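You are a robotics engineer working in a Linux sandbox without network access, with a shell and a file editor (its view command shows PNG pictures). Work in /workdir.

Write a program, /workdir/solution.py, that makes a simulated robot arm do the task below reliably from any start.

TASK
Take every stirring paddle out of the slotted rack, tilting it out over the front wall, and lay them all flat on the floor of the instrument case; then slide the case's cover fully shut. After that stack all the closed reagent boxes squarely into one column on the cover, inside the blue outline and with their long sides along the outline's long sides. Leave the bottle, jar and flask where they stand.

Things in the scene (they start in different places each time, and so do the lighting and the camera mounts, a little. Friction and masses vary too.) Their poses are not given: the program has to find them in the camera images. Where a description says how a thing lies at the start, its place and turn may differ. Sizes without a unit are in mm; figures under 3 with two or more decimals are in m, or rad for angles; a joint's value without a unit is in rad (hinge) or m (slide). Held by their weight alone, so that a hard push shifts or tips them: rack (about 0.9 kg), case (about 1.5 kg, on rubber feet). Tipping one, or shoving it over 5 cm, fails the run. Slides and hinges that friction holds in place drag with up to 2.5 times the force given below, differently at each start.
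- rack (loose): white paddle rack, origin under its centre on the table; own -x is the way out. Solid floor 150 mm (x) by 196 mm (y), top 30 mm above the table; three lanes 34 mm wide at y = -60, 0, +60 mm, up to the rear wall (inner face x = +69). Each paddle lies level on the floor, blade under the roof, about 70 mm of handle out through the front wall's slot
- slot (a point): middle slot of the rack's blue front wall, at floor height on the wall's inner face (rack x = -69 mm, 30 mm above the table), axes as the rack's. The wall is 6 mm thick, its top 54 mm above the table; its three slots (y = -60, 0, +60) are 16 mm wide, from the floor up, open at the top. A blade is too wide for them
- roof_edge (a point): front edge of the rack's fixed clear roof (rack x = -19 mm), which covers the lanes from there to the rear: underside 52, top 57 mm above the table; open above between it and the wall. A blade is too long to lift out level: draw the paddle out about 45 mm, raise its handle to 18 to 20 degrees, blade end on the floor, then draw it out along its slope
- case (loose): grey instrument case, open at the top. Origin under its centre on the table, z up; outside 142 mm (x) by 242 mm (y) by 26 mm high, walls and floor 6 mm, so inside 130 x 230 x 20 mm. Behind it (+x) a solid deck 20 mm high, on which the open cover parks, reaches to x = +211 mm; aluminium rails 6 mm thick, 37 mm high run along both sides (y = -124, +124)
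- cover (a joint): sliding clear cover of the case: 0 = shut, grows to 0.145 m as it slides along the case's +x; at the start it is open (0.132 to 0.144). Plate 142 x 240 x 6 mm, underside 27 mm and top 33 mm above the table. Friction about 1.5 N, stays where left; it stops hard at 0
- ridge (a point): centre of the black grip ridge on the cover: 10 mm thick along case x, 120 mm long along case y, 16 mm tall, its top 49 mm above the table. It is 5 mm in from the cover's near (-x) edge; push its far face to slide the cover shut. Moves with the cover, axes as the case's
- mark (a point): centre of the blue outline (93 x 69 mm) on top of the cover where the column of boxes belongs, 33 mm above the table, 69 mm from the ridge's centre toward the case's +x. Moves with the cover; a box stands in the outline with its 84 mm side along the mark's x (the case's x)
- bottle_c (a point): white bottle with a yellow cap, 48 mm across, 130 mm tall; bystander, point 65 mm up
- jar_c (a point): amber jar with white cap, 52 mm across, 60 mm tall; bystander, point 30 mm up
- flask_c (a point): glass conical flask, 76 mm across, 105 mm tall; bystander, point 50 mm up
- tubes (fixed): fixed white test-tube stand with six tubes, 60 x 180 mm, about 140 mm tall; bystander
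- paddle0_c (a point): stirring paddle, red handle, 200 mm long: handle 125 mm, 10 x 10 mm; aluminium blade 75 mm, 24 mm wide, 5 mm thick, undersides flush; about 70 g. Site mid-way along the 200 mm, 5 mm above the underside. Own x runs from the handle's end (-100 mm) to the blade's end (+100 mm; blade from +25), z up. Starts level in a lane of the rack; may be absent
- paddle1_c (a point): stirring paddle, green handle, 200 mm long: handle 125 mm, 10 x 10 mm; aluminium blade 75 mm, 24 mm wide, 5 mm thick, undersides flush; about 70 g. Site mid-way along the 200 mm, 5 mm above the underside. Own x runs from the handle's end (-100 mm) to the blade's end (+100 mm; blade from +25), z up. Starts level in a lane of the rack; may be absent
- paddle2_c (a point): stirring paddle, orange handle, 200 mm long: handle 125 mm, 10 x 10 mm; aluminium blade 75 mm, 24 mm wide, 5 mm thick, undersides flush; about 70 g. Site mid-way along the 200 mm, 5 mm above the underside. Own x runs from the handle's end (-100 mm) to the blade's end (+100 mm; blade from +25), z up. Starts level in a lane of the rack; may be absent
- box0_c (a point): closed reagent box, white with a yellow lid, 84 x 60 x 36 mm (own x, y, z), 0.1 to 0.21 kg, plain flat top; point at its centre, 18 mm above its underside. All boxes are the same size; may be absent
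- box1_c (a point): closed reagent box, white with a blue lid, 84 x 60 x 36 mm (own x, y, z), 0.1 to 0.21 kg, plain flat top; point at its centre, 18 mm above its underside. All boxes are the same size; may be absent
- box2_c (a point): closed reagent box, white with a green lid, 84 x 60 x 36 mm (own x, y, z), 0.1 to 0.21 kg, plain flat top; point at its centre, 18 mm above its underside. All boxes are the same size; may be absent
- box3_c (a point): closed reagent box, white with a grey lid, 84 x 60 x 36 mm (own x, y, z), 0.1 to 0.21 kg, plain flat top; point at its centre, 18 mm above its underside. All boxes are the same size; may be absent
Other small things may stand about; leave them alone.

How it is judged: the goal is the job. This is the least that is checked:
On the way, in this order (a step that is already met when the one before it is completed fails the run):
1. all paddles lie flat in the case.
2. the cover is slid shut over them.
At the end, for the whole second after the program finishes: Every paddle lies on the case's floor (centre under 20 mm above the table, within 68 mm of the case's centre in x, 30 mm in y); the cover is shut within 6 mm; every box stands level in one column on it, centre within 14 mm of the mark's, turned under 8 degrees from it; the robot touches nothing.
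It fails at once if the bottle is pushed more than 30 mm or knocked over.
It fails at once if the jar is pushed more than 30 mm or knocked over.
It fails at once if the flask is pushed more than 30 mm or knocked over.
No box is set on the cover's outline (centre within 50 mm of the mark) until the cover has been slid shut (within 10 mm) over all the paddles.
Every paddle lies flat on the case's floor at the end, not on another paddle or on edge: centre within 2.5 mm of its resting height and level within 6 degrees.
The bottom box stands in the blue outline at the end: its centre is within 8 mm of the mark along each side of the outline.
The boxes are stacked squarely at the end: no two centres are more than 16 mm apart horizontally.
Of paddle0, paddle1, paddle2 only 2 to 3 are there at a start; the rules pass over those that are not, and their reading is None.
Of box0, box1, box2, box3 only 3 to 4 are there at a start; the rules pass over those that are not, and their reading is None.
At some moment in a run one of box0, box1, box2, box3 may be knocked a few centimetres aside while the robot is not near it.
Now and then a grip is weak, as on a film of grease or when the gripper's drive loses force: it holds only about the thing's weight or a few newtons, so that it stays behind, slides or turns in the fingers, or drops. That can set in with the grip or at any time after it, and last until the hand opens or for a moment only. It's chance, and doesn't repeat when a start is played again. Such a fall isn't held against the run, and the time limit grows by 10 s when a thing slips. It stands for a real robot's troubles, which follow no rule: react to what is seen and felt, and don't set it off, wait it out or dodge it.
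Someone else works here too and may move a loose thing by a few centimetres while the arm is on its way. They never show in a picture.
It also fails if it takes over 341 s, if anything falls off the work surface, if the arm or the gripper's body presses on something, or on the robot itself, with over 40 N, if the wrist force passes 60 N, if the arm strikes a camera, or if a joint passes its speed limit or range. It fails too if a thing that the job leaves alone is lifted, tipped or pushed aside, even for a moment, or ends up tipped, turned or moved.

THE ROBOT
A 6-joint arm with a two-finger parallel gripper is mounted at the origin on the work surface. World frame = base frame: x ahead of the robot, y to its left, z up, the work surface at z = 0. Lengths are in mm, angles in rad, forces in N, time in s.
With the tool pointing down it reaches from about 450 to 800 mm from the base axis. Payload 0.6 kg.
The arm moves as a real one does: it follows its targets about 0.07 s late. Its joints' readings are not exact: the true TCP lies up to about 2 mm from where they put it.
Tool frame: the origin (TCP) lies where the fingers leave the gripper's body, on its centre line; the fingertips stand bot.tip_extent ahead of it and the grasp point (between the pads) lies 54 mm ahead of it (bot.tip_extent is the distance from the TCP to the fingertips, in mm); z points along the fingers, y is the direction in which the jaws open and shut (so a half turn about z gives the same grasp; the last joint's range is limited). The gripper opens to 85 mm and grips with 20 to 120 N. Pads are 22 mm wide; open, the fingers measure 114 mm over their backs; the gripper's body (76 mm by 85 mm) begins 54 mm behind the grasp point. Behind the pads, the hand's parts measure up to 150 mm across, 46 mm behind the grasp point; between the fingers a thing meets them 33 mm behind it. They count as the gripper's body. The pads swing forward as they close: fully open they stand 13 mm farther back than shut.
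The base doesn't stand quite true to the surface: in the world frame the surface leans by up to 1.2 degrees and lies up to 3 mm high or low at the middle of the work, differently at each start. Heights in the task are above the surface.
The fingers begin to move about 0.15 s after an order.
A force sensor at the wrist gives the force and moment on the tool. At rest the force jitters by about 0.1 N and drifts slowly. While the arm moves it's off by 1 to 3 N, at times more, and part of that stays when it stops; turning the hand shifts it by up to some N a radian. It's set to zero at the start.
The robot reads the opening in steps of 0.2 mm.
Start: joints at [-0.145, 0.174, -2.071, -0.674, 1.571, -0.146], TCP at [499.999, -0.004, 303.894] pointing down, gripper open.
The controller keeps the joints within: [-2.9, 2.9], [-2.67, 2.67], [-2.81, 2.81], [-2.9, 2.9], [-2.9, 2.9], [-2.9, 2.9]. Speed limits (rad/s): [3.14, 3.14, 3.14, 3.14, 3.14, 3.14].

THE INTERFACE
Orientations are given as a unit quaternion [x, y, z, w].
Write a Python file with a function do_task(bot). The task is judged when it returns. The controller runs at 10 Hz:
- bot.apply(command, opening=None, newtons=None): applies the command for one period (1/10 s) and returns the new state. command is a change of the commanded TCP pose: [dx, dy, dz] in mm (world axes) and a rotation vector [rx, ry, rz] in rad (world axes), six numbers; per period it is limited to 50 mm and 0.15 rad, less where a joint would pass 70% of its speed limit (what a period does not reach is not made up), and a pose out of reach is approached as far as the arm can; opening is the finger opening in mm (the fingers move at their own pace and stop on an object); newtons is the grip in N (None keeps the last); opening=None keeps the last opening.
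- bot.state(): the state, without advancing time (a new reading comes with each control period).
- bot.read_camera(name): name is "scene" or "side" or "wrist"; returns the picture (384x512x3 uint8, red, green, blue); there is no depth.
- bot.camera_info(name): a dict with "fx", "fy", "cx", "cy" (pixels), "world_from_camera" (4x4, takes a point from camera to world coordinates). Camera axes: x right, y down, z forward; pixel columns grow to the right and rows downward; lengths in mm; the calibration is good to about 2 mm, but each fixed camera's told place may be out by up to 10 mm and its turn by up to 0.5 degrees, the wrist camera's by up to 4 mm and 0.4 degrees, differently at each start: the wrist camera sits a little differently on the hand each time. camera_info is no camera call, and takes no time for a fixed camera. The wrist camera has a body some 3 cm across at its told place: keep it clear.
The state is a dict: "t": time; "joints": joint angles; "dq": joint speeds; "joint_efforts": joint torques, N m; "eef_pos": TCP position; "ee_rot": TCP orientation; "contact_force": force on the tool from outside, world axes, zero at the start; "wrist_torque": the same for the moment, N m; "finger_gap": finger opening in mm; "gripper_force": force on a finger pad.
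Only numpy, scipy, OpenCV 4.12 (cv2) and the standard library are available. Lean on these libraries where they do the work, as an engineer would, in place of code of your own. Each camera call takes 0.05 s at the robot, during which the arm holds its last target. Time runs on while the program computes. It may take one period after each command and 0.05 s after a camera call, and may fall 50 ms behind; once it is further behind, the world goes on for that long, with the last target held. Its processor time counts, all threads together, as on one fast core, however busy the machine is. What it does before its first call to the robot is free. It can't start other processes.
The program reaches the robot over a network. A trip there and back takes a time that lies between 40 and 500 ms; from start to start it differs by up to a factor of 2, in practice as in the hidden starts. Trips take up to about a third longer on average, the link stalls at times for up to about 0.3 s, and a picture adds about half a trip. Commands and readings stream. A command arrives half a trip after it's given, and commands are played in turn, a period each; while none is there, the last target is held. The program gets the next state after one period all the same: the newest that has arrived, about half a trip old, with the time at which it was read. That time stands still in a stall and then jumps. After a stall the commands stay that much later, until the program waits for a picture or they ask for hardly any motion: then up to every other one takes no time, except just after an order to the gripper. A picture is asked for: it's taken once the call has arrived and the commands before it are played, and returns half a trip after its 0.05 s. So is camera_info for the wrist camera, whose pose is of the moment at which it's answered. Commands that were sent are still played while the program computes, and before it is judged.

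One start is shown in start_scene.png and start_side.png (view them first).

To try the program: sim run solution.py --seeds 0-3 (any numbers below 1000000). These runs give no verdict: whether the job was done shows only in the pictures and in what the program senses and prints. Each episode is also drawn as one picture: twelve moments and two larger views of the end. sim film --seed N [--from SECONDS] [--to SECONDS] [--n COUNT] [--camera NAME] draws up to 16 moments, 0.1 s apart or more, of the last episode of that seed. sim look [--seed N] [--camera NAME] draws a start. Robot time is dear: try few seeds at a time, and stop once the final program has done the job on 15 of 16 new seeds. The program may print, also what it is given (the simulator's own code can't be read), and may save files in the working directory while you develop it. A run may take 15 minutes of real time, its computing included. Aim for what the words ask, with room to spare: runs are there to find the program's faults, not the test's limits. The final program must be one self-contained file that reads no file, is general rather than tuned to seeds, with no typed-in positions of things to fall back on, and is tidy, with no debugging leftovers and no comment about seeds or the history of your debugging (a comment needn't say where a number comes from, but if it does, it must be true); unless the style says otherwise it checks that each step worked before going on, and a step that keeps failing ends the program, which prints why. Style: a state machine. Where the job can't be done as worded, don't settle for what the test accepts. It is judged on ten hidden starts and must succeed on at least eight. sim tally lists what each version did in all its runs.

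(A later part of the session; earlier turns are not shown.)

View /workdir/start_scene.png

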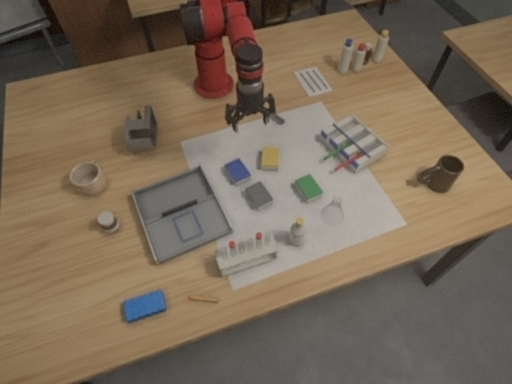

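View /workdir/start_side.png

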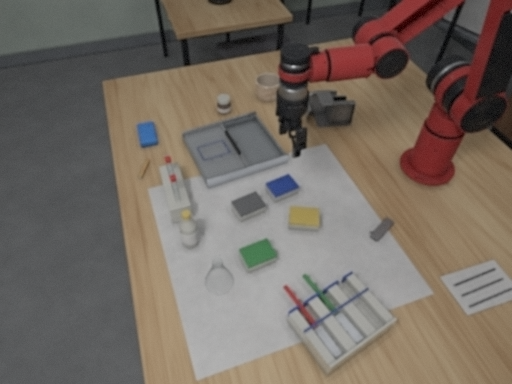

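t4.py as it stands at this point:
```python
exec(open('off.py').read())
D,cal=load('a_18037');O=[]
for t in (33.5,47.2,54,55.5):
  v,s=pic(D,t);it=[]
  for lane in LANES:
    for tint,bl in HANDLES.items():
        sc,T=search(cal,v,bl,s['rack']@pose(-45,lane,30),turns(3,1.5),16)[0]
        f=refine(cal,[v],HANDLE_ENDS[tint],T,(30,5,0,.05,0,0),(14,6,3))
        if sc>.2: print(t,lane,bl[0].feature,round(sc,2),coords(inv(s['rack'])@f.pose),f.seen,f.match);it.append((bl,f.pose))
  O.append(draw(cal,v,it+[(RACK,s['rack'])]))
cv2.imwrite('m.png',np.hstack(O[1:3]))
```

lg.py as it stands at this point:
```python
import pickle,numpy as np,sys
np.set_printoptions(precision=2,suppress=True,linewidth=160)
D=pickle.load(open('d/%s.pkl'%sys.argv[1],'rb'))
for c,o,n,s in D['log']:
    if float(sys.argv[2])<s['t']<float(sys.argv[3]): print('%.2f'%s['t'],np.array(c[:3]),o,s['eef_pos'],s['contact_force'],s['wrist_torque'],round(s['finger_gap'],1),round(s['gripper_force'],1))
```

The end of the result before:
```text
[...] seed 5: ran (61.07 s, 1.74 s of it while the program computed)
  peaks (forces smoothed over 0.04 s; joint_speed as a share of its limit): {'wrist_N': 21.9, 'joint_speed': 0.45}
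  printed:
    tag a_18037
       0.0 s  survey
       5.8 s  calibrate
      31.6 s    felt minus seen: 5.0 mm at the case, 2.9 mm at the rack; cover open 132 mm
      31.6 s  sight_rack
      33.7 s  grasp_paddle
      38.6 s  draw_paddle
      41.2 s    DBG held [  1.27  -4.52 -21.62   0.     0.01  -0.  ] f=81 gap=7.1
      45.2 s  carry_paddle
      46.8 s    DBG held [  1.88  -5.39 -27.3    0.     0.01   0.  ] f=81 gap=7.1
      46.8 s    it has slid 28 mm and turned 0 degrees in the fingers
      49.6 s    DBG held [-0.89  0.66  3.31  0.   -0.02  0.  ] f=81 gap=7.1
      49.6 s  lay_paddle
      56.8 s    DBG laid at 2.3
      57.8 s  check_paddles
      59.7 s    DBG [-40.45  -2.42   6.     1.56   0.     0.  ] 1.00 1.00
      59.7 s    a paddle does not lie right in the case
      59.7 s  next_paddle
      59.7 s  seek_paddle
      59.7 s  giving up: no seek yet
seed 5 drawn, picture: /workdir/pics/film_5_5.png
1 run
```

```bash
cd /workdir; cat > t4.py <<'E'
exec(open('off.py').read())
D,cal=load('a_18037');O=[]
for t in (41.2,46.7,49.5,59.7):
  v,s=pic(D,t)
  hand=inv(cal.table)@v.tool@inv(pose(z=72.6,roll=np.pi))
  if t<48: held=s['held'] if t<42 else held
  p=[p for p in s['paddles'] if p[3]][0]
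  T=hand@held if t<55 else p[1]
  O.append(draw(cal,v,[(HANDLES[p[0]]+BLADE,T),(RACK,s['rack']),(COVER,s['cover'])]))
  if t<55:
    print(coords(held));print(v.rgb[100,280:340:2].T.round());print(v.features['warm'][100,280:340:2].round())
cv2.imwrite('m.png',np.vstack([np.hstack(O[:2]),np.hstack(O[2:])]))
E
python3 t4.py; python3 lg.py a_18037 38.5 57.5
```

View /workdir/m.png

```text
[60.  -0.  -1.2 -0.   0.   0. ]
[[ 79.  79.  77.  70.  71.  71.  72.  70.  69.  67.  80. 122. 135. 143. 152. 152. 152. 152. 151. 152. 152. 153. 152. 152. 144. 119.  94.  82.  80.  80.]
 [ 74.  75.  73.  65.  66.  67.  68.  66.  64.  59.  63.  88.  78.  68.  73.  72.  72.  72.  71.  72.  71.  72.  71.  72.  72.  68.  70.  73.  75.  75.]
 [ 72.  72.  70.  63.  64.  65.  66.  64.  63.  58.  62.  86.  76.  67.  71.  71.  71.  70.  69.  70.  69.  71.  70.  71.  71.  66.  68.  70.  72.  73.]]
[ 4.  4.  4.  4.  4.  4.  4.  4.  5.  8. 15. 23. 38. 51. 52. 52. 52. 53. 53. 52. 53. 53. 53. 52. 48. 38. 20.  8.  4.  4.]
[60.  -0.  -1.2 -0.   0.   0. ]
[[167. 166. 166. 163. 161. 163. 163. 162. 161. 164. 166. 155. 148. 128. 136. 139. 138. 138. 140. 139. 141. 141. 139. 140. 132. 115. 139. 118. 101. 101.]
 [159. 158. 158. 155. 153. 155. 155. 154. 153. 155. 150. 124.  97.  60.  61.  63.  63.  62.  64.  63.  64.  65.  63.  65.  64.  66. 112. 101.  88.  88.]
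 [154. 153. 153. 150. 148. 150. 150. 149. 148. 150. 146. 120.  94.  58.  59.  61.  61.  61.  63.  62.  63.  63.  62.  64.  61.  56.  93.  74.  56.  55.]]
[ 4.  4.  4.  4.  4.  4.  4.  4.  4.  4.  7. 16. 30. 51. 55. 55. 55. 55. 54. 54. 54. 54. 55. 53. 50. 38. 16. 11. 10. 10.]
[60.  -0.  -1.2 -0.   0.   0. ]
[[117. 116. 114. 114. 111. 112. 111. 111. 110. 112. 121. 136. 150. 145. 158. 159. 159. 159. 161. 159. 159. 158. 160. 158. 156. 128. 105.  93.  91.  90.]
 [115. 115. 112. 113. 110. 111. 110. 110. 108. 107. 103.  97.  88.  66.  73.  74.  74.  74.  76.  75.  75.  73.  75.  74.  79.  75.  82.  87.  90.  89.]
 [118. 118. 115. 116. 112. 113. 113. 112. 110. 109. 105.  97.  87.  65.  72.  73.  73.  73.  75.  74.  74.  72.  74.  73.  78.  75.  83.  89.  92.  91.]]
[ 1.  1.  1.  1.  1.  1.  1.  1.  1.  3. 11. 24. 38. 54. 54. 53. 53. 54. 52. 53. 53. 54. 53. 53. 48. 37. 17.  4.  1.  1.]
38.58 [0. 0. 0.] None [628.63 250.61 108.92] [-0.23 -0.87  0.63] [-0.07  0.04  0.02] 7.1 80.7
38.67 [0.06 0.57 1.22] None [628.63 250.62 108.93] [-0.39 -0.75  0.9 ] [-0.07  0.05  0.02] 7.1 80.7
38.77 [0.2  1.7  3.63] None [628.64 250.76 108.95] [ 0.38 -0.71  0.36] [ 0.02 -0.05  0.01] 7.1 80.7
38.88 [0.26 2.24 4.77] None [628.04 251.39 109.97] [-0.03 -1.1  -0.08] [ 0.11 -0.07 -0.02] 7.1 80.7
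38.98 [-0.03  0.44  3.49] None [628.6  253.82 115.17] [-0.08 -0.48 -0.25] [0.04 0.01 0.01] 7.1 80.6
39.08 [-0.6  -3.06  1.09] None [628.76 256.1  120.07] [ 0.18 -0.15  0.08] [ 0.06 -0.02  0.02] 7.1 80.5
39.16 [-0.88 -4.8  -0.08] None [628.45 255.67 122.38] [-0.47 -0.16 -0.19] [0.04 0.03 0.02] 7.1 80.5
39.27 [-0.88 -4.8  -0.08] None [627.84 251.53 123.15] [ 0.3  -0.41 -0.27] [ 0.03 -0.02  0.02] 7.1 80.5
39.37 [-0.88 -4.8  -0.08] None [626.66 245.72 122.15] [ 0.21 -0.25 -0.21] [0.07 0.   0.01] 7.1 80.5
39.48 [-0.88 -4.8  -0.08] None [626.02 240.21 122.45] [-0.32 -0.43 -0.33] [ 0.06 -0.01  0.01] 7.1 80.5
39.58 [-0.88 -4.8  -0.08] None [625.15 235.31 122.41] [ 0.04 -0.24  0.  ] [0.05 0.   0.01] 7.1 80.5
39.67 [-0.88 -4.8  -0.08] None [624.28 230.54 122.39] [ 0.01  0.43 -0.45] [ 0.06 -0.02  0.  ] 7.1 80.5
39.77 [-0.88 -4.8  -0.08] None [623.41 225.76 122.37] [-0.25 -0.1  -0.62] [ 0.05 -0.    0.  ] 7.1 80.5
39.88 [-0.88 -4.8  -0.08] None [622.53 220.99 122.32] [-0.1  -0.25 -0.58] [0.03 0.02 0.02] 7.1 80.5
39.98 [-0.88 -4.8  -0.08] None [621.66 216.21 122.26] [-0.28 -0.19 -0.17] [0.02 0.01 0.02] 7.1 80.5
40.06 [-0.66 -3.6  -0.06] None [620.93 212.22 122.21] [-0.44 -0.35 -0.36] [0.02 0.02 0.01] 7.1 80.5
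40.17 [-0.22 -1.2  -0.02] None [620.06 207.05 122.1 ] [ 0.32 -0.28 -0.4 ] [0.02 0.01 0.01] 7.1 80.5
40.27 [0. 0. 0.] None [619.66 204.59 122.05] [-0.03 -0.64 -0.56] [-0.01  0.01  0.01] 7.1 80.5
40.38 [0. 0. 0.] None [619.51 204.36 122.07] [-0.24 -0.37 -0.3 ] [0.01 0.02 0.01] 7.1 80.5
40.48 [0. 0. 0.] None [619.51 204.38 122.08] [-0.11 -0.42 -0.49] [0.01 0.02 0.01] 7.1 80.5
40.58 [0. 0. 0.] None [619.5  204.4  122.07] [-0.23 -0.44 -0.5 ] [0.01 0.02 0.01] 7.1 80.5
40.67 [0. 0. 0.] None [619.52 204.36 122.08] [-0.05 -0.33 -0.43] [0.01 0.01 0.01] 7.1 80.5
40.77 [0. 0. 0.] None [619.51 204.4  122.08] [-0.04 -0.36 -0.41] [0.01 0.02 0.01] 7.1 80.5
40.88 [0. 0. 0.] None [619.51 204.37 122.08] [-0.1  -0.47 -0.35] [0.01 0.02 0.02] 7.1 80.5
40.98 [0. 0. 0.] None [619.51 204.39 122.08] [-0.02 -0.43 -0.33] [-0.    0.02  0.01] 7.1 80.5
41.08 [0. 0. 0.] None [619.51 204.38 122.08] [-0.17 -0.36 -0.27] [0.01 0.02 0.02] 7.1 80.5
41.33 [0.11 0.63 1.08] None [619.51 204.38 122.07] [-0.05 -0.27 -0.27] [0.02 0.01 0.01] 7.1 80.5
41.43 [0.34 1.9  3.21] None [619.16 204.3  122.12] [-0.28 -0.32 -0.01] [ 0.09 -0.01 -0.01] 7.1 80.6
41.53 [0.45 2.53 4.24] None [619.38 205.82 124.66] [ 0.02 -1.02 -0.1 ] [ 0.09 -0.02  0.02] 7.1 80.6
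41.62 [0.47 2.61 4.16] None [620.09 208.49 129.01] [-0.33 -0.62 -0.28] [ 0.07 -0.03  0.02] 7.1 80.5
41.73 [0.5  2.79 4.08] None [620.52 211.62 133.68] [ 0.02 -0.28 -0.27] [ 0.11 -0.01  0.01] 7.1 80.5
41.83 [0.52 2.87 4.01] None [620.9  214.16 137.36] [ 0.05 -0.34 -0.43] [ 0.12 -0.03 -0.  ] 7.1 80.5
41.93 [0.53 2.95 3.93] None [621.39 217.27 141.66] [-0.08 -0.37  0.11] [ 0.15 -0.02 -0.  ] 7.1 80.5
42.03 [0.56 3.11 3.82] None [621.87 220.21 145.54] [-0.36 -0.5  -0.65] [ 0.2  -0.04  0.  ] 7.1 80.5
42.12 [0.58 3.19 3.75] None [622.35 223.01 149.01] [-0.2  -0.85 -0.42] [ 0.2  -0.05  0.01] 7.1 80.5
42.23 [0.43 2.38 2.77] None [622.93 226.45 153.02] [-0.29 -0.4  -0.6 ] [ 0.21 -0.05  0.  ] 7.1 80.5
42.33 [0.14 0.79 0.92] None [623.36 229.18 155.97] [-0.35 -0.12 -0.55] [ 0.24 -0.04  0.01] 7.1 80.5
42.42 [0. 0. 0.] None [623.66 230.72 157.65] [-0.04 -0.12 -1.03] [ 0.26 -0.05  0.01] 7.1 80.5
42.53 [0. 0. 0.] None [623.74 230.32 157.66] [-0.25 -0.31 -0.69] [ 0.26 -0.05  0.01] 7.1 80.5
42.62 [0. 0. 0.] None [623.69 230.42 157.67] [-0.36 -0.27 -0.59] [ 0.25 -0.01 -0.  ] 7.1 80.5
42.73 [-0.21 -1.15  0.39] None [623.82 230.35 157.76] [-0.26 -0.33 -0.62] [ 0.25 -0.03  0.01] 7.1 80.5
42.83 [-0.64 -3.46  1.18] None [623.85 229.89 158.18] [-0.36 -0.02 -0.84] [ 0.26 -0.04  0.  ] 7.1 80.5
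42.92 [-0.85 -4.62  1.57] None [623.42 227.52 159.05] [ 0.23 -0.06 -0.66] [ 0.27 -0.04  0.01] 7.1 80.5
43.03 [-0.85 -4.62  1.57] None [622.63 222.46 160.64] [ 0.37 -0.01 -0.68] [ 0.25 -0.03  0.01] 7.1 80.5
43.13 [-0.85 -4.62  1.57] None [621.93 217.56 162.48] [-0.52 -0.21 -0.63] [ 0.26 -0.04 -0.  ] 7.1 80.5
43.23 [-0.85 -4.62  1.57] None [621.1  213.31 163.91] [-0.12 -0.16 -0.23] [ 0.25 -0.03 -0.  ] 7.1 80.5
43.33 [-0.85 -4.62  1.57] None [620.13 208.33 165.53] [ 0.11 -0.02 -0.7 ] [ 0.24 -0.03 -0.01] 7.1 80.5
43.43 [-0.85 -4.62  1.57] None [619.26 203.76 167.09] [-0.19 -0.04 -0.8 ] [ 0.27 -0.05 -0.01] 7.1 80.5
43.52 [-0.85 -4.62  1.57] None [618.47 199.55 168.53] [ 0.04  0.14 -0.51] [ 0.26 -0.02 -0.02] 7.1 80.5
43.62 [-0.85 -4.62  1.57] None [617.61 194.95 170.08] [-0.04 -0.47 -0.92] [ 0.26 -0.03  0.01] 7.1 80.5
43.73 [-0.85 -4.62  1.57] None [616.68 189.96 171.78] [ 0.07 -0.29 -0.84] [ 0.24 -0.03  0.  ] 7.1 80.5
43.83 [-0.85 -4.62  1.57] None [615.82 185.35 173.35] [ 0.1   0.01 -0.75] [ 0.23 -0.04  0.  ] 7.1 80.5
43.93 [-0.85 -4.62  1.57] None [614.96 180.73 174.92] [ 0.24 -0.29 -0.48] [ 0.26 -0.05  0.01] 7.1 80.5
44.03 [-0.85 -4.62  1.57] None [614.11 176.12 176.49] [-0.39 -0.01 -0.4 ] [ 0.25 -0.03 -0.  ] 7.1 80.5
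44.13 [-0.85 -4.62  1.57] None [613.25 171.5  178.07] [ 0.13 -0.52 -0.61] [ 0.24 -0.04  0.01] 7.1 80.5
44.23 [-0.85 -4.62  1.57] None [612.4  166.88 179.65] [-0.19 -0.3  -0.58] [ 0.24 -0.03 -0.  ] 7.1 80.5
44.33 [-0.85 -4.62  1.57] None [611.62 162.65 181.08] [ 0.03 -0.74 -0.18] [ 0.24 -0.04  0.02] 7.1 80.5
44.43 [-0.85 -4.62  1.57] None [610.68 157.64 182.78] [-0.16 -0.12 -0.74] [ 0.24 -0.04  0.  ] 7.1 80.5
44.53 [-0.85 -4.62  1.57] None [609.83 153.02 184.36] [-0.1  -0.15 -0.66] [ 0.24 -0.03  0.  ] 7.1 80.5
44.63 [-0.85 -4.62  1.57] None [608.98 148.41 185.93] [ 0.14  0.08 -0.78] [ 0.27 -0.05 -0.  ] 7.1 80.5
44.73 [-0.85 -4.62  1.57] None [608.12 143.79 187.49] [ 0.09 -0.59 -0.81] [ 0.24 -0.04  0.02] 7.1 80.5
44.83 [-0.64 -3.46  1.18] None [607.27 139.18 189.08] [ 0.18 -0.36 -0.7 ] [ 0.25 -0.04  0.  ] 7.1 80.5
44.93 [-0.21 -1.15  0.39] None [606.63 135.21 190.46] [-0.16  0.11 -0.58] [ 0.25 -0.04 -0.  ] 7.1 80.5
45.02 [0. 0. 0.] None [606.36 133.34 191.12] [-0.09 -0.31 -0.75] [ 0.23 -0.03  0.01] 7.1 80.5
45.13 [0. 0. 0.] None [606.14 133.2  191.06] [-0.03 -0.05 -0.6 ] [ 0.25 -0.02 -0.01] 7.1 80.5
45.23 [0. 0. 0.] None [606.19 133.16 191.12] [-0.08 -0.11 -0.55] [ 0.25 -0.04 -0.01] 7.1 80.5
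45.33 [-0.04 -0.21  0.07] None [606.13 133.22 191.06] [-0.04  0.   -0.56] [ 0.27 -0.02  0.  ] 7.1 80.5
45.43 [-0.16 -0.88  0.29] None [606.16 133.21 191.09] [ 0.12 -0.   -0.8 ] [ 0.25 -0.04 -0.  ] 7.1 80.5
45.53 [-0.36 -1.94  0.59] None [605.86 132.86 191.05] [-0.17  0.03 -0.76] [ 0.23 -0.04  0.01] 7.1 80.5
45.63 [-0.56 -3.02  0.81] None [605.64 131.25 191.7 ] [-0.18 -0.28 -0.93] [ 0.23 -0.02  0.  ] 7.1 80.5
45.70 [-0.69 -3.75  0.81] None [605.39 129.53 192.3 ] [ 0.1  -0.4  -1.04] [ 0.21 -0.04  0.01] 7.1 80.5
45.83 [-0.74 -4.    0.63] None [604.65 124.59 193.53] [ 0.03  0.48 -0.18] [ 0.19 -0.    0.01] 7.1 80.5
45.93 [-0.7  -3.81  0.38] None [604.1  121.73 194.15] [-0.45  0.87 -0.66] [0.16 0.02 0.01] 7.1 80.5
46.02 [-0.57 -3.12  0.16] None [603.57 117.7  194.75] [ 0.36 -0.54 -0.5 ] [ 0.   -0.    0.01] 7.1 80.5
46.12 [-0.37 -2.02  0.03] None [602.95 114.09 195.04] [-0.16 -0.02 -0.51] [-0.02  0.02  0.01] 7.1 80.5
46.23 [-0.17 -0.93 -0.01] None [602.42 110.68 195.13] [ 0.26 -0.7  -0.31] [-0.08  0.02  0.01] 7.1 80.5
46.33 [-0.04 -0.22 -0.  ] None [602.07 109.09 195.07] [ 0.22 -0.91 -0.73] [-0.1   0.02  0.  ] 7.1 80.5
46.43 [0. 0. 0.] None [601.87 109.   194.94] [ 0.1  -0.65 -0.75] [-0.11  0.01  0.03] 7.1 80.5
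46.52 [0. 0. 0.] None [601.82 109.34 194.99] [-0.14 -0.4  -0.81] [-0.06  0.01  0.02] 7.1 80.5
46.62 [0. 0. 0.] None [601.85 109.31 195.01] [-0.03 -0.55 -0.81] [-0.08  0.01  0.01] 7.1 80.5
46.90 [-0.39 -0.99 -0.  ] None [601.73 109.38 194.9 ] [ 0.11 -0.47 -0.69] [-0.07  0.02  0.01] 7.1 80.5
47.00 [-1.67 -4.19 -0.02] None [601.31 108.82 194.6 ] [-0.03 -0.3  -0.79] [-0.07  0.02  0.02] 7.1 80.5
47.09 [-3.66 -9.17 -0.04] None [600.05 105.96 194.54] [ 0.01 -0.15 -0.73] [-0.06  0.02  0.01] 7.1 80.5
47.20 [ -5.65 -14.15  -0.06] None [596.78  97.36 194.71] [-0.07  0.03 -1.24] [-0.03  0.01  0.  ] 7.1 80.5
47.30 [ -6.93 -17.36  -0.08] None [591.57  83.93 194.74] [ 0.57  0.62 -0.97] [-0.05  0.02  0.  ] 7.1 80.5
47.39 [ -7.33 -18.34  -0.08] None [585.55  68.37 194.81] [ 0.4   0.41 -1.41] [-0.07  0.01  0.02] 7.1 80.5
47.50 [ -7.33 -18.34  -0.08] None [577.78  48.48 194.91] [-0.1   0.27  0.37] [-0.08  0.03  0.01] 7.1 80.5
47.54 [ -7.33 -18.34  -0.08] None [574.73  40.75 194.93] [-0.32 -0.41 -0.64] [-0.09  0.02  0.03] 7.1 80.5
47.70 [ -7.33 -18.34  -0.08] None [563.17  11.62 195.03] [-0.62  0.03 -0.76] [-0.07  0.04  0.01] 7.1 80.5
47.80 [ -7.33 -18.34  -0.08] None [555.86  -6.72 195.06] [-0.19 -0.96 -1.03] [-0.08  0.04  0.01] 7.1 80.5
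47.90 [ -7.33 -18.34  -0.08] None [548.55 -25.06 195.07] [-0.2  -0.1  -0.83] [-0.08  0.03  0.  ] 7.1 80.5
47.99 [ -7.33 -18.34  -0.08] None [541.85 -41.87 195.08] [ 0.04 -0.26 -0.38] [-0.08  0.02  0.01] 7.1 80.5
48.10 [ -7.33 -18.34  -0.08] None [533.92 -61.75 195.08] [ 0.52 -0.07 -1.03] [-0.08  0.03  0.01] 7.1 80.5
48.20 [ -7.33 -18.34  -0.08] None [526.59 -80.1  195.06] [-0.07 -0.46 -0.23] [-0.09  0.03  0.02] 7.1 80.5
48.30 [ -7.33 -18.34  -0.08] None [519.25 -98.45 195.03] [ 0.55 -0.81  0.14] [-0.09  0.03  0.01] 7.1 80.5
48.40 [ -7.33 -18.34  -0.08] None [ 511.92 -116.79  195.  ] [-0.5  -0.42 -1.29] [-0.07  0.03  0.02] 7.1 80.5
48.50 [ -7.33 -18.34  -0.08] None [ 504.58 -135.14  194.96] [-1.13 -0.58 -1.08] [-0.1   0.03  0.01] 7.1 80.5
48.59 [ -7.33 -18.34  -0.08] None [ 497.85 -151.94  194.9 ] [-0.1  -0.6   0.01] [-0.08  0.03 -0.  ] 7.1 80.5
48.69 [ -7.33 -18.34  -0.08] None [ 490.5  -170.27  194.83] [ 0.4  -0.08 -0.42] [-0.08  0.04  0.01] 7.1 80.5
48.80 [ -7.33 -18.34  -0.08] None [ 482.54 -190.13  194.78] [ 0.04 -0.97 -1.36] [-0.08  0.03  0.01] 7.1 80.5
48.90 [ -6.93 -17.36  -0.08] None [ 475.   -208.35  194.83] [-0.76 -0.84 -1.02] [-0.08  0.04  0.02] 7.1 80.5
49.00 [ -5.65 -14.15  -0.06] None [ 467.79 -225.82  195.11] [-0.49 -0.12 -0.51] [-0.08  0.05  0.01] 7.1 80.5
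49.09 [-3.66 -9.17 -0.04] None [ 462.32 -239.79  195.35] [-0.22  0.18 -0.49] [-0.08  0.02  0.01] 7.1 80.5
49.20 [-1.67 -4.19 -0.02] None [ 457.73 -251.14  194.84] [-0.27 -0.39 -0.5 ] [-0.09  0.03  0.01] 7.1 80.5
49.30 [-0.39 -0.99 -0.  ] None [ 455.72 -256.05  194.09] [-0.19 -0.73 -0.69] [-0.11  0.04  0.02] 7.1 80.5
49.40 [0. 0. 0.] None [ 455.3  -257.2   193.65] [-0.07 -0.48 -0.56] [-0.09  0.03  0.01] 7.1 80.5
49.50 [0. 0. 0.] None [ 455.29 -257.27  193.41] [-0.21 -0.72 -0.57] [-0.09  0.03  0.02] 7.1 80.5
50.08 [ 0.04  0.07 -0.9 ] None [ 455.29 -257.37  193.17] [-0.42 -0.56 -0.48] [-0.1   0.05  0.02] 7.1 80.5
50.17 [ 0.14  0.27 -3.84] None [ 455.22 -257.37  192.37] [-0.48 -0.43 -0.61] [-0.09  0.05  0.01] 7.1 80.5
50.28 [ 0.25  0.5  -8.4 ] None [ 456.02 -258.    190.29] [-0.36 -0.58  0.06] [-0.11  0.04  0.02] 7.1 80.5
50.38 [  0.3    0.61 -12.07] None [ 456.1  -257.57  182.73] [-0.39 -0.1   0.01] [-0.08  0.03  0.01] 7.1 80.5
50.48 [  0.24   0.51 -12.08] None [ 455.94 -257.04  170.82] [-0.45  0.03 -0.97] [-0.07  0.03  0.01] 7.1 80.5
50.58 [ 0.13  0.28 -8.42] None [ 455.92 -256.43  158.09] [ 0.37 -0.29 -0.99] [-0.08  0.01  0.01] 7.1 80.5
50.68 [ 0.04  0.09 -3.85] None [ 455.73 -255.88  148.05] [-0.83 -0.07 -0.79] [-0.09  0.02  0.01] 7.1 80.5
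50.78 [ 0.01  0.01 -0.91] None [ 455.89 -255.59  143.35] [ 0.13 -0.4  -1.02] [-0.1   0.02  0.02] 7.1 80.5
50.88 [ 0.01  0.02 -1.09] None [ 456.35 -255.61  142.78] [-0.15 -0.55 -0.74] [-0.09  0.04  0.02] 7.1 80.5
50.98 [ 0.02  0.05 -3.28] None [ 456.71 -255.64  142.59] [-0.22 -0.38 -0.58] [-0.08  0.03  0.01] 7.1 80.5
51.05 [ 0.03  0.07 -4.37] None [ 456.87 -255.6   141.38] [ 0.03 -0.76 -0.25] [-0.1   0.01  0.01] 7.1 80.5
51.18 [ 0.03  0.07 -4.37] None [ 456.55 -255.21  135.55] [-0.06 -0.74 -0.49] [-0.1   0.02  0.02] 7.1 80.5
51.28 [ 0.03  0.07 -4.37] None [ 456.05 -254.76  132.77] [-0.93  0.17 -0.35] [-0.06  0.08  0.02] 7.1 80.5
51.38 [ 0.03  0.07 -4.37] None [ 456.7  -255.21  130.44] [-0.45 -0.41 -0.17] [-0.1   0.03  0.01] 7.1 80.5
51.48 [ 0.03  0.07 -4.37] None [ 456.39 -254.82  124.82] [-0.14 -0.15 -0.86] [-0.09  0.01  0.02] 7.1 80.5
51.58 [ 0.03  0.07 -4.37] None [ 456.38 -254.73  120.42] [-0.44 -0.03 -0.14] [-0.08  0.04 -0.01] 7.1 80.5
51.68 [ 0.02  0.05 -3.28] None [ 456.27 -254.55  115.94] [-0.05 -0.28 -0.46] [-0.1   0.01  0.03] 7.1 80.5
51.77 [ 0.01  0.02 -1.09] None [ 456.21 -254.42  111.89] [-0.14 -0.11 -0.92] [-0.09  0.02 -0.  ] 7.1 80.5
51.88 [0. 0. 0.] None [ 456.28 -254.41  108.39] [-0.02 -0.45 -1.07] [-0.1   0.02  0.01] 7.1 80.5
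51.98 [0. 0. 0.] None [ 456.37 -254.45  107.42] [-0.31 -0.49 -0.8 ] [-0.09  0.02  0.01] 7.1 80.5
52.08 [0. 0. 0.] None [ 456.61 -254.63  107.68] [-0.28 -0.53 -0.42] [-0.09  0.04  0.  ] 7.1 80.5
52.17 [0. 0. 0.] None [ 456.56 -254.6   107.6 ] [-0.46 -0.43 -0.7 ] [-0.09  0.06  0.02] 7.1 80.5
52.27 [0. 0. 0.] None [ 456.6  -254.63  107.65] [-0.4  -0.56 -0.67] [-0.1   0.04  0.  ] 7.1 80.5
52.38 [ 0.    0.01 -0.79] None [ 456.6  -254.62  107.64] [-0.25 -0.58 -0.56] [-0.1   0.04  0.02] 7.1 80.5
52.48 [ 0.    0.01 -0.79] None [ 456.58 -254.6   107.62] [-0.2  -0.5  -0.84] [-0.1   0.04  0.02] 7.1 80.5
52.58 [ 0.    0.01 -0.79] None [ 456.74 -254.73  107.46] [-0.17 -0.8  -0.61] [-0.1   0.04  0.  ] 7.1 80.5
52.68 [ 0.    0.01 -0.79] None [ 456.57 -254.59  106.28] [-0.33 -0.35 -0.75] [-0.1   0.05  0.01] 7.1 80.5
52.78 [ 0.    0.01 -0.79] None [ 456.58 -254.61  105.41] [-0.28 -0.53 -0.46] [-0.11  0.04  0.02] 7.1 80.5
52.88 [ 0.    0.01 -0.79] None [ 456.6  -254.54  104.56] [-0.17 -0.48 -0.54] [-0.1   0.04  0.02] 7.1 80.5
52.97 [ 0.    0.01 -0.79] None [ 456.6  -254.52  103.88] [-0.37 -0.54 -0.97] [-0.1   0.03  0.01] 7.1 80.5
53.08 [ 0.    0.01 -0.79] None [ 456.61 -254.51  103.01] [-0.18 -0.53 -0.56] [-0.09  0.02  0.01] 7.1 80.5
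53.18 [ 0.    0.01 -0.79] None [ 456.61 -254.51  102.14] [-0.11 -0.43 -0.49] [-0.1   0.03  0.01] 7.1 80.5
53.28 [ 0.    0.01 -0.79] None [ 456.61 -254.5   101.36] [-0.09 -0.58 -0.53] [-0.1   0.04  0.02] 7.1 80.5
53.38 [ 0.    0.01 -0.79] None [ 456.62 -254.49  100.63] [ 0.07 -0.47 -0.26] [-0.1   0.03  0.01] 7.1 80.5
53.48 [ 0.    0.01 -0.79] None [ 456.62 -254.48   99.78] [-0.22 -0.74 -0.56] [-0.11  0.04  0.02] 7.1 80.5
53.58 [ 0.    0.01 -0.79] None [ 456.63 -254.46   98.99] [-0.21 -0.37 -0.33] [-0.09  0.04  0.02] 7.1 80.5
53.68 [ 0.    0.01 -0.79] None [ 456.63 -254.46   98.2 ] [-0.14 -0.32 -0.35] [-0.1   0.03  0.01] 7.1 80.5
53.77 [ 0.    0.01 -0.79] None [ 456.63 -254.44   97.47] [-0.04 -0.58 -0.22] [-0.11  0.03  0.02] 7.1 80.5
53.88 [ 0.    0.01 -0.79] None [ 456.64 -254.43   96.69] [-0.19 -0.42 -0.47] [-0.09  0.04  0.01] 7.1 80.5
53.98 [ 0.    0.01 -0.79] None [ 456.64 -254.42   95.9 ] [-0.2  -0.63 -0.29] [-0.1   0.05  0.02] 7.1 80.5
54.00 [ 0.    0.01 -0.79] None [ 456.64 -254.41   95.7 ] [-0.22 -0.61 -0.42] [-0.1   0.04  0.02] 7.1 80.5
54.00 [ 0.    0.01 -0.79] None [ 456.64 -254.41   95.7 ] [-0.22 -0.61 -0.42] [-0.1   0.04  0.02] 7.1 80.5
54.28 [0. 0. 0.] None [ 456.63 -254.37   94.21] [-0.17 -0.24 -0.47] [-0.09  0.04  0.  ] 7.1 80.5
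54.38 [ 0.    0.01 -0.79] None [ 456.66 -254.4    94.2 ] [-0.22 -0.29 -0.24] [-0.08  0.06  0.01] 7.1 80.5
54.48 [ 0.    0.01 -0.79] None [ 456.7  -254.45   93.48] [-0.3  -0.46 -0.36] [-0.09  0.05  0.01] 7.1 80.5
54.58 [ 0.    0.01 -0.79] None [ 456.64 -254.36   92.54] [ 0.   -0.29 -0.8 ] [-0.09  0.04  0.01] 7.1 80.5
54.68 [ 0.    0.01 -0.79] None [ 456.67 -254.33   91.75] [-0.16 -0.55 -0.75] [-0.09  0.02  0.01] 7.1 80.5
54.77 [ 0.    0.01 -0.79] None [ 456.67 -254.32   91.02] [-0.11 -0.5  -0.7 ] [-0.09  0.03  0.02] 7.1 80.5
54.84 [ 0.    0.01 -0.79] None [ 456.67 -254.32   90.5 ] [-0.13 -0.24 -0.62] [-0.09  0.02  0.  ] 7.1 80.5
54.84 [ 0.    0.01 -0.79] None [ 456.67 -254.32   90.5 ] [-0.13 -0.24 -0.62] [-0.09  0.02  0.  ] 7.1 80.5
55.08 [0. 0. 0.] None [ 456.69 -254.29   88.67] [-0.05 -0.34 -0.52] [-0.09  0.02  0.01] 7.1 80.5
55.18 [ 0.    0.01 -0.79] None [ 456.69 -254.29   87.81] [-0.03 -0.71 -0.55] [-0.12  0.03  0.02] 7.1 80.5
55.27 [ 0.    0.01 -0.79] None [ 456.69 -254.27   87.09] [-0.08 -0.51 -0.83] [-0.1   0.02  0.01] 7.1 80.5
55.38 [ 0.    0.01 -0.79] None [ 456.7  -254.26   86.24] [-0.04 -0.43 -0.68] [-0.09  0.02  0.01] 7.1 80.5
55.48 [ 0.    0.01 -0.79] None [ 456.71 -254.25   85.45] [-0.03 -0.33 -0.67] [-0.1   0.03  0.02] 7.1 80.5
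55.58 [ 0.    0.01 -0.79] None [ 456.71 -254.24   84.66] [-0.12 -0.66 -0.44] [-0.09  0.03  0.01] 7.1 80.5
55.68 [ 0.    0.01 -0.79] None [ 456.71 -254.22   83.87] [-0.12 -0.38 -0.48] [-0.09  0.04  0.01] 7.1 80.5
55.77 [ 0.    0.01 -0.79] None [ 456.72 -254.21   83.16] [-0.3  -0.53 -0.8 ] [-0.09  0.04  0.01] 7.1 80.5
55.88 [ 0.    0.01 -0.79] None [ 456.72 -254.19   82.3 ] [-0.17 -0.24 -0.64] [-0.08  0.03  0.01] 7.1 80.5
55.98 [ 0.    0.01 -0.79] None [ 456.73 -254.18   81.51] [-0.25 -0.5  -0.49] [-0.09  0.04  0.01] 7.1 80.5
56.08 [ 0.    0.01 -0.79] None [ 456.73 -254.17   80.72] [-0.04 -0.38 -0.57] [-0.1   0.02  0.01] 7.1 80.5
56.18 [ 0.    0.01 -0.79] None [ 456.74 -254.16   79.93] [-0.42 -0.63 -0.7 ] [-0.1   0.04  0.02] 7.1 80.5
56.28 [ 0.    0.01 -0.79] None [ 456.74 -254.14   79.14] [-0.18 -0.55 -0.7 ] [-0.1   0.02  0.01] 7.1 80.5
56.38 [ 0.    0.01 -0.79] None [ 456.75 -254.13   78.36] [-0.05 -0.45 -0.47] [-0.09  0.03  0.02] 7.1 80.5
56.48 [ 0.    0.01 -0.79] None [ 456.75 -254.12   77.63] [-0.1  -0.38 -0.37] [-0.1   0.04  0.01] 7.1 80.5
56.58 [ 0.    0.01 -0.79] None [ 456.75 -254.11   76.78] [-0.01 -0.81 -0.34] [-0.11  0.04  0.02] 7.1 80.5
56.68 [ 0.    0.01 -0.79] None [ 457.08 -254.32   76.49] [-0.57 -0.25  2.56] [-0.04  0.14  0.02] 7.1 80.9
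56.77 [-0.01 -0.03  1.92] None [ 457.5  -254.58   76.44] [-1.17  0.21  5.85] [0.1  0.27 0.04] 7.1 81.3
56.88 [0. 0. 0.] 19 [ 457.8  -254.77   76.43] [-0.31 -0.1   5.72] [0.02 0.06 0.02] 7.1 81.4
56.98 [0. 0. 0.] None [ 457.32 -254.53   76.49] [ 0.13 -0.72  1.32] [-0.18  0.01  0.01] 7.1 80.7
57.08 [0. 0. 0.] None [ 457.14 -254.37   76.32] [ 0.21 -0.45 -0.48] [-0.12 -0.    0.01] 9.5 15.5
57.17 [0. 0. 0.] None [ 456.58 -253.87   75.74] [-0.38 -0.35 -0.15] [-0.03  0.03  0.01] 18.9 0.0
57.27 [-0.01 -0.03  1.87] None [ 456.71 -253.97   76.07] [-0.16 -0.27 -0.11] [-0.04  0.02  0.01] 19.0 0.0
57.38 [-0.03 -0.09  5.62] None [ 456.63 -253.96   76.36] [-0.22 -0.55 -0.49] [-0.06  0.02  0.01] 19.0 0.0
57.48 [-0.04 -0.12  7.5 ] None [ 456.4  -253.77   78.81] [ 0.06 -0.34 -0.48] [-0.04  0.02  0.01] 19.0 0.0
```

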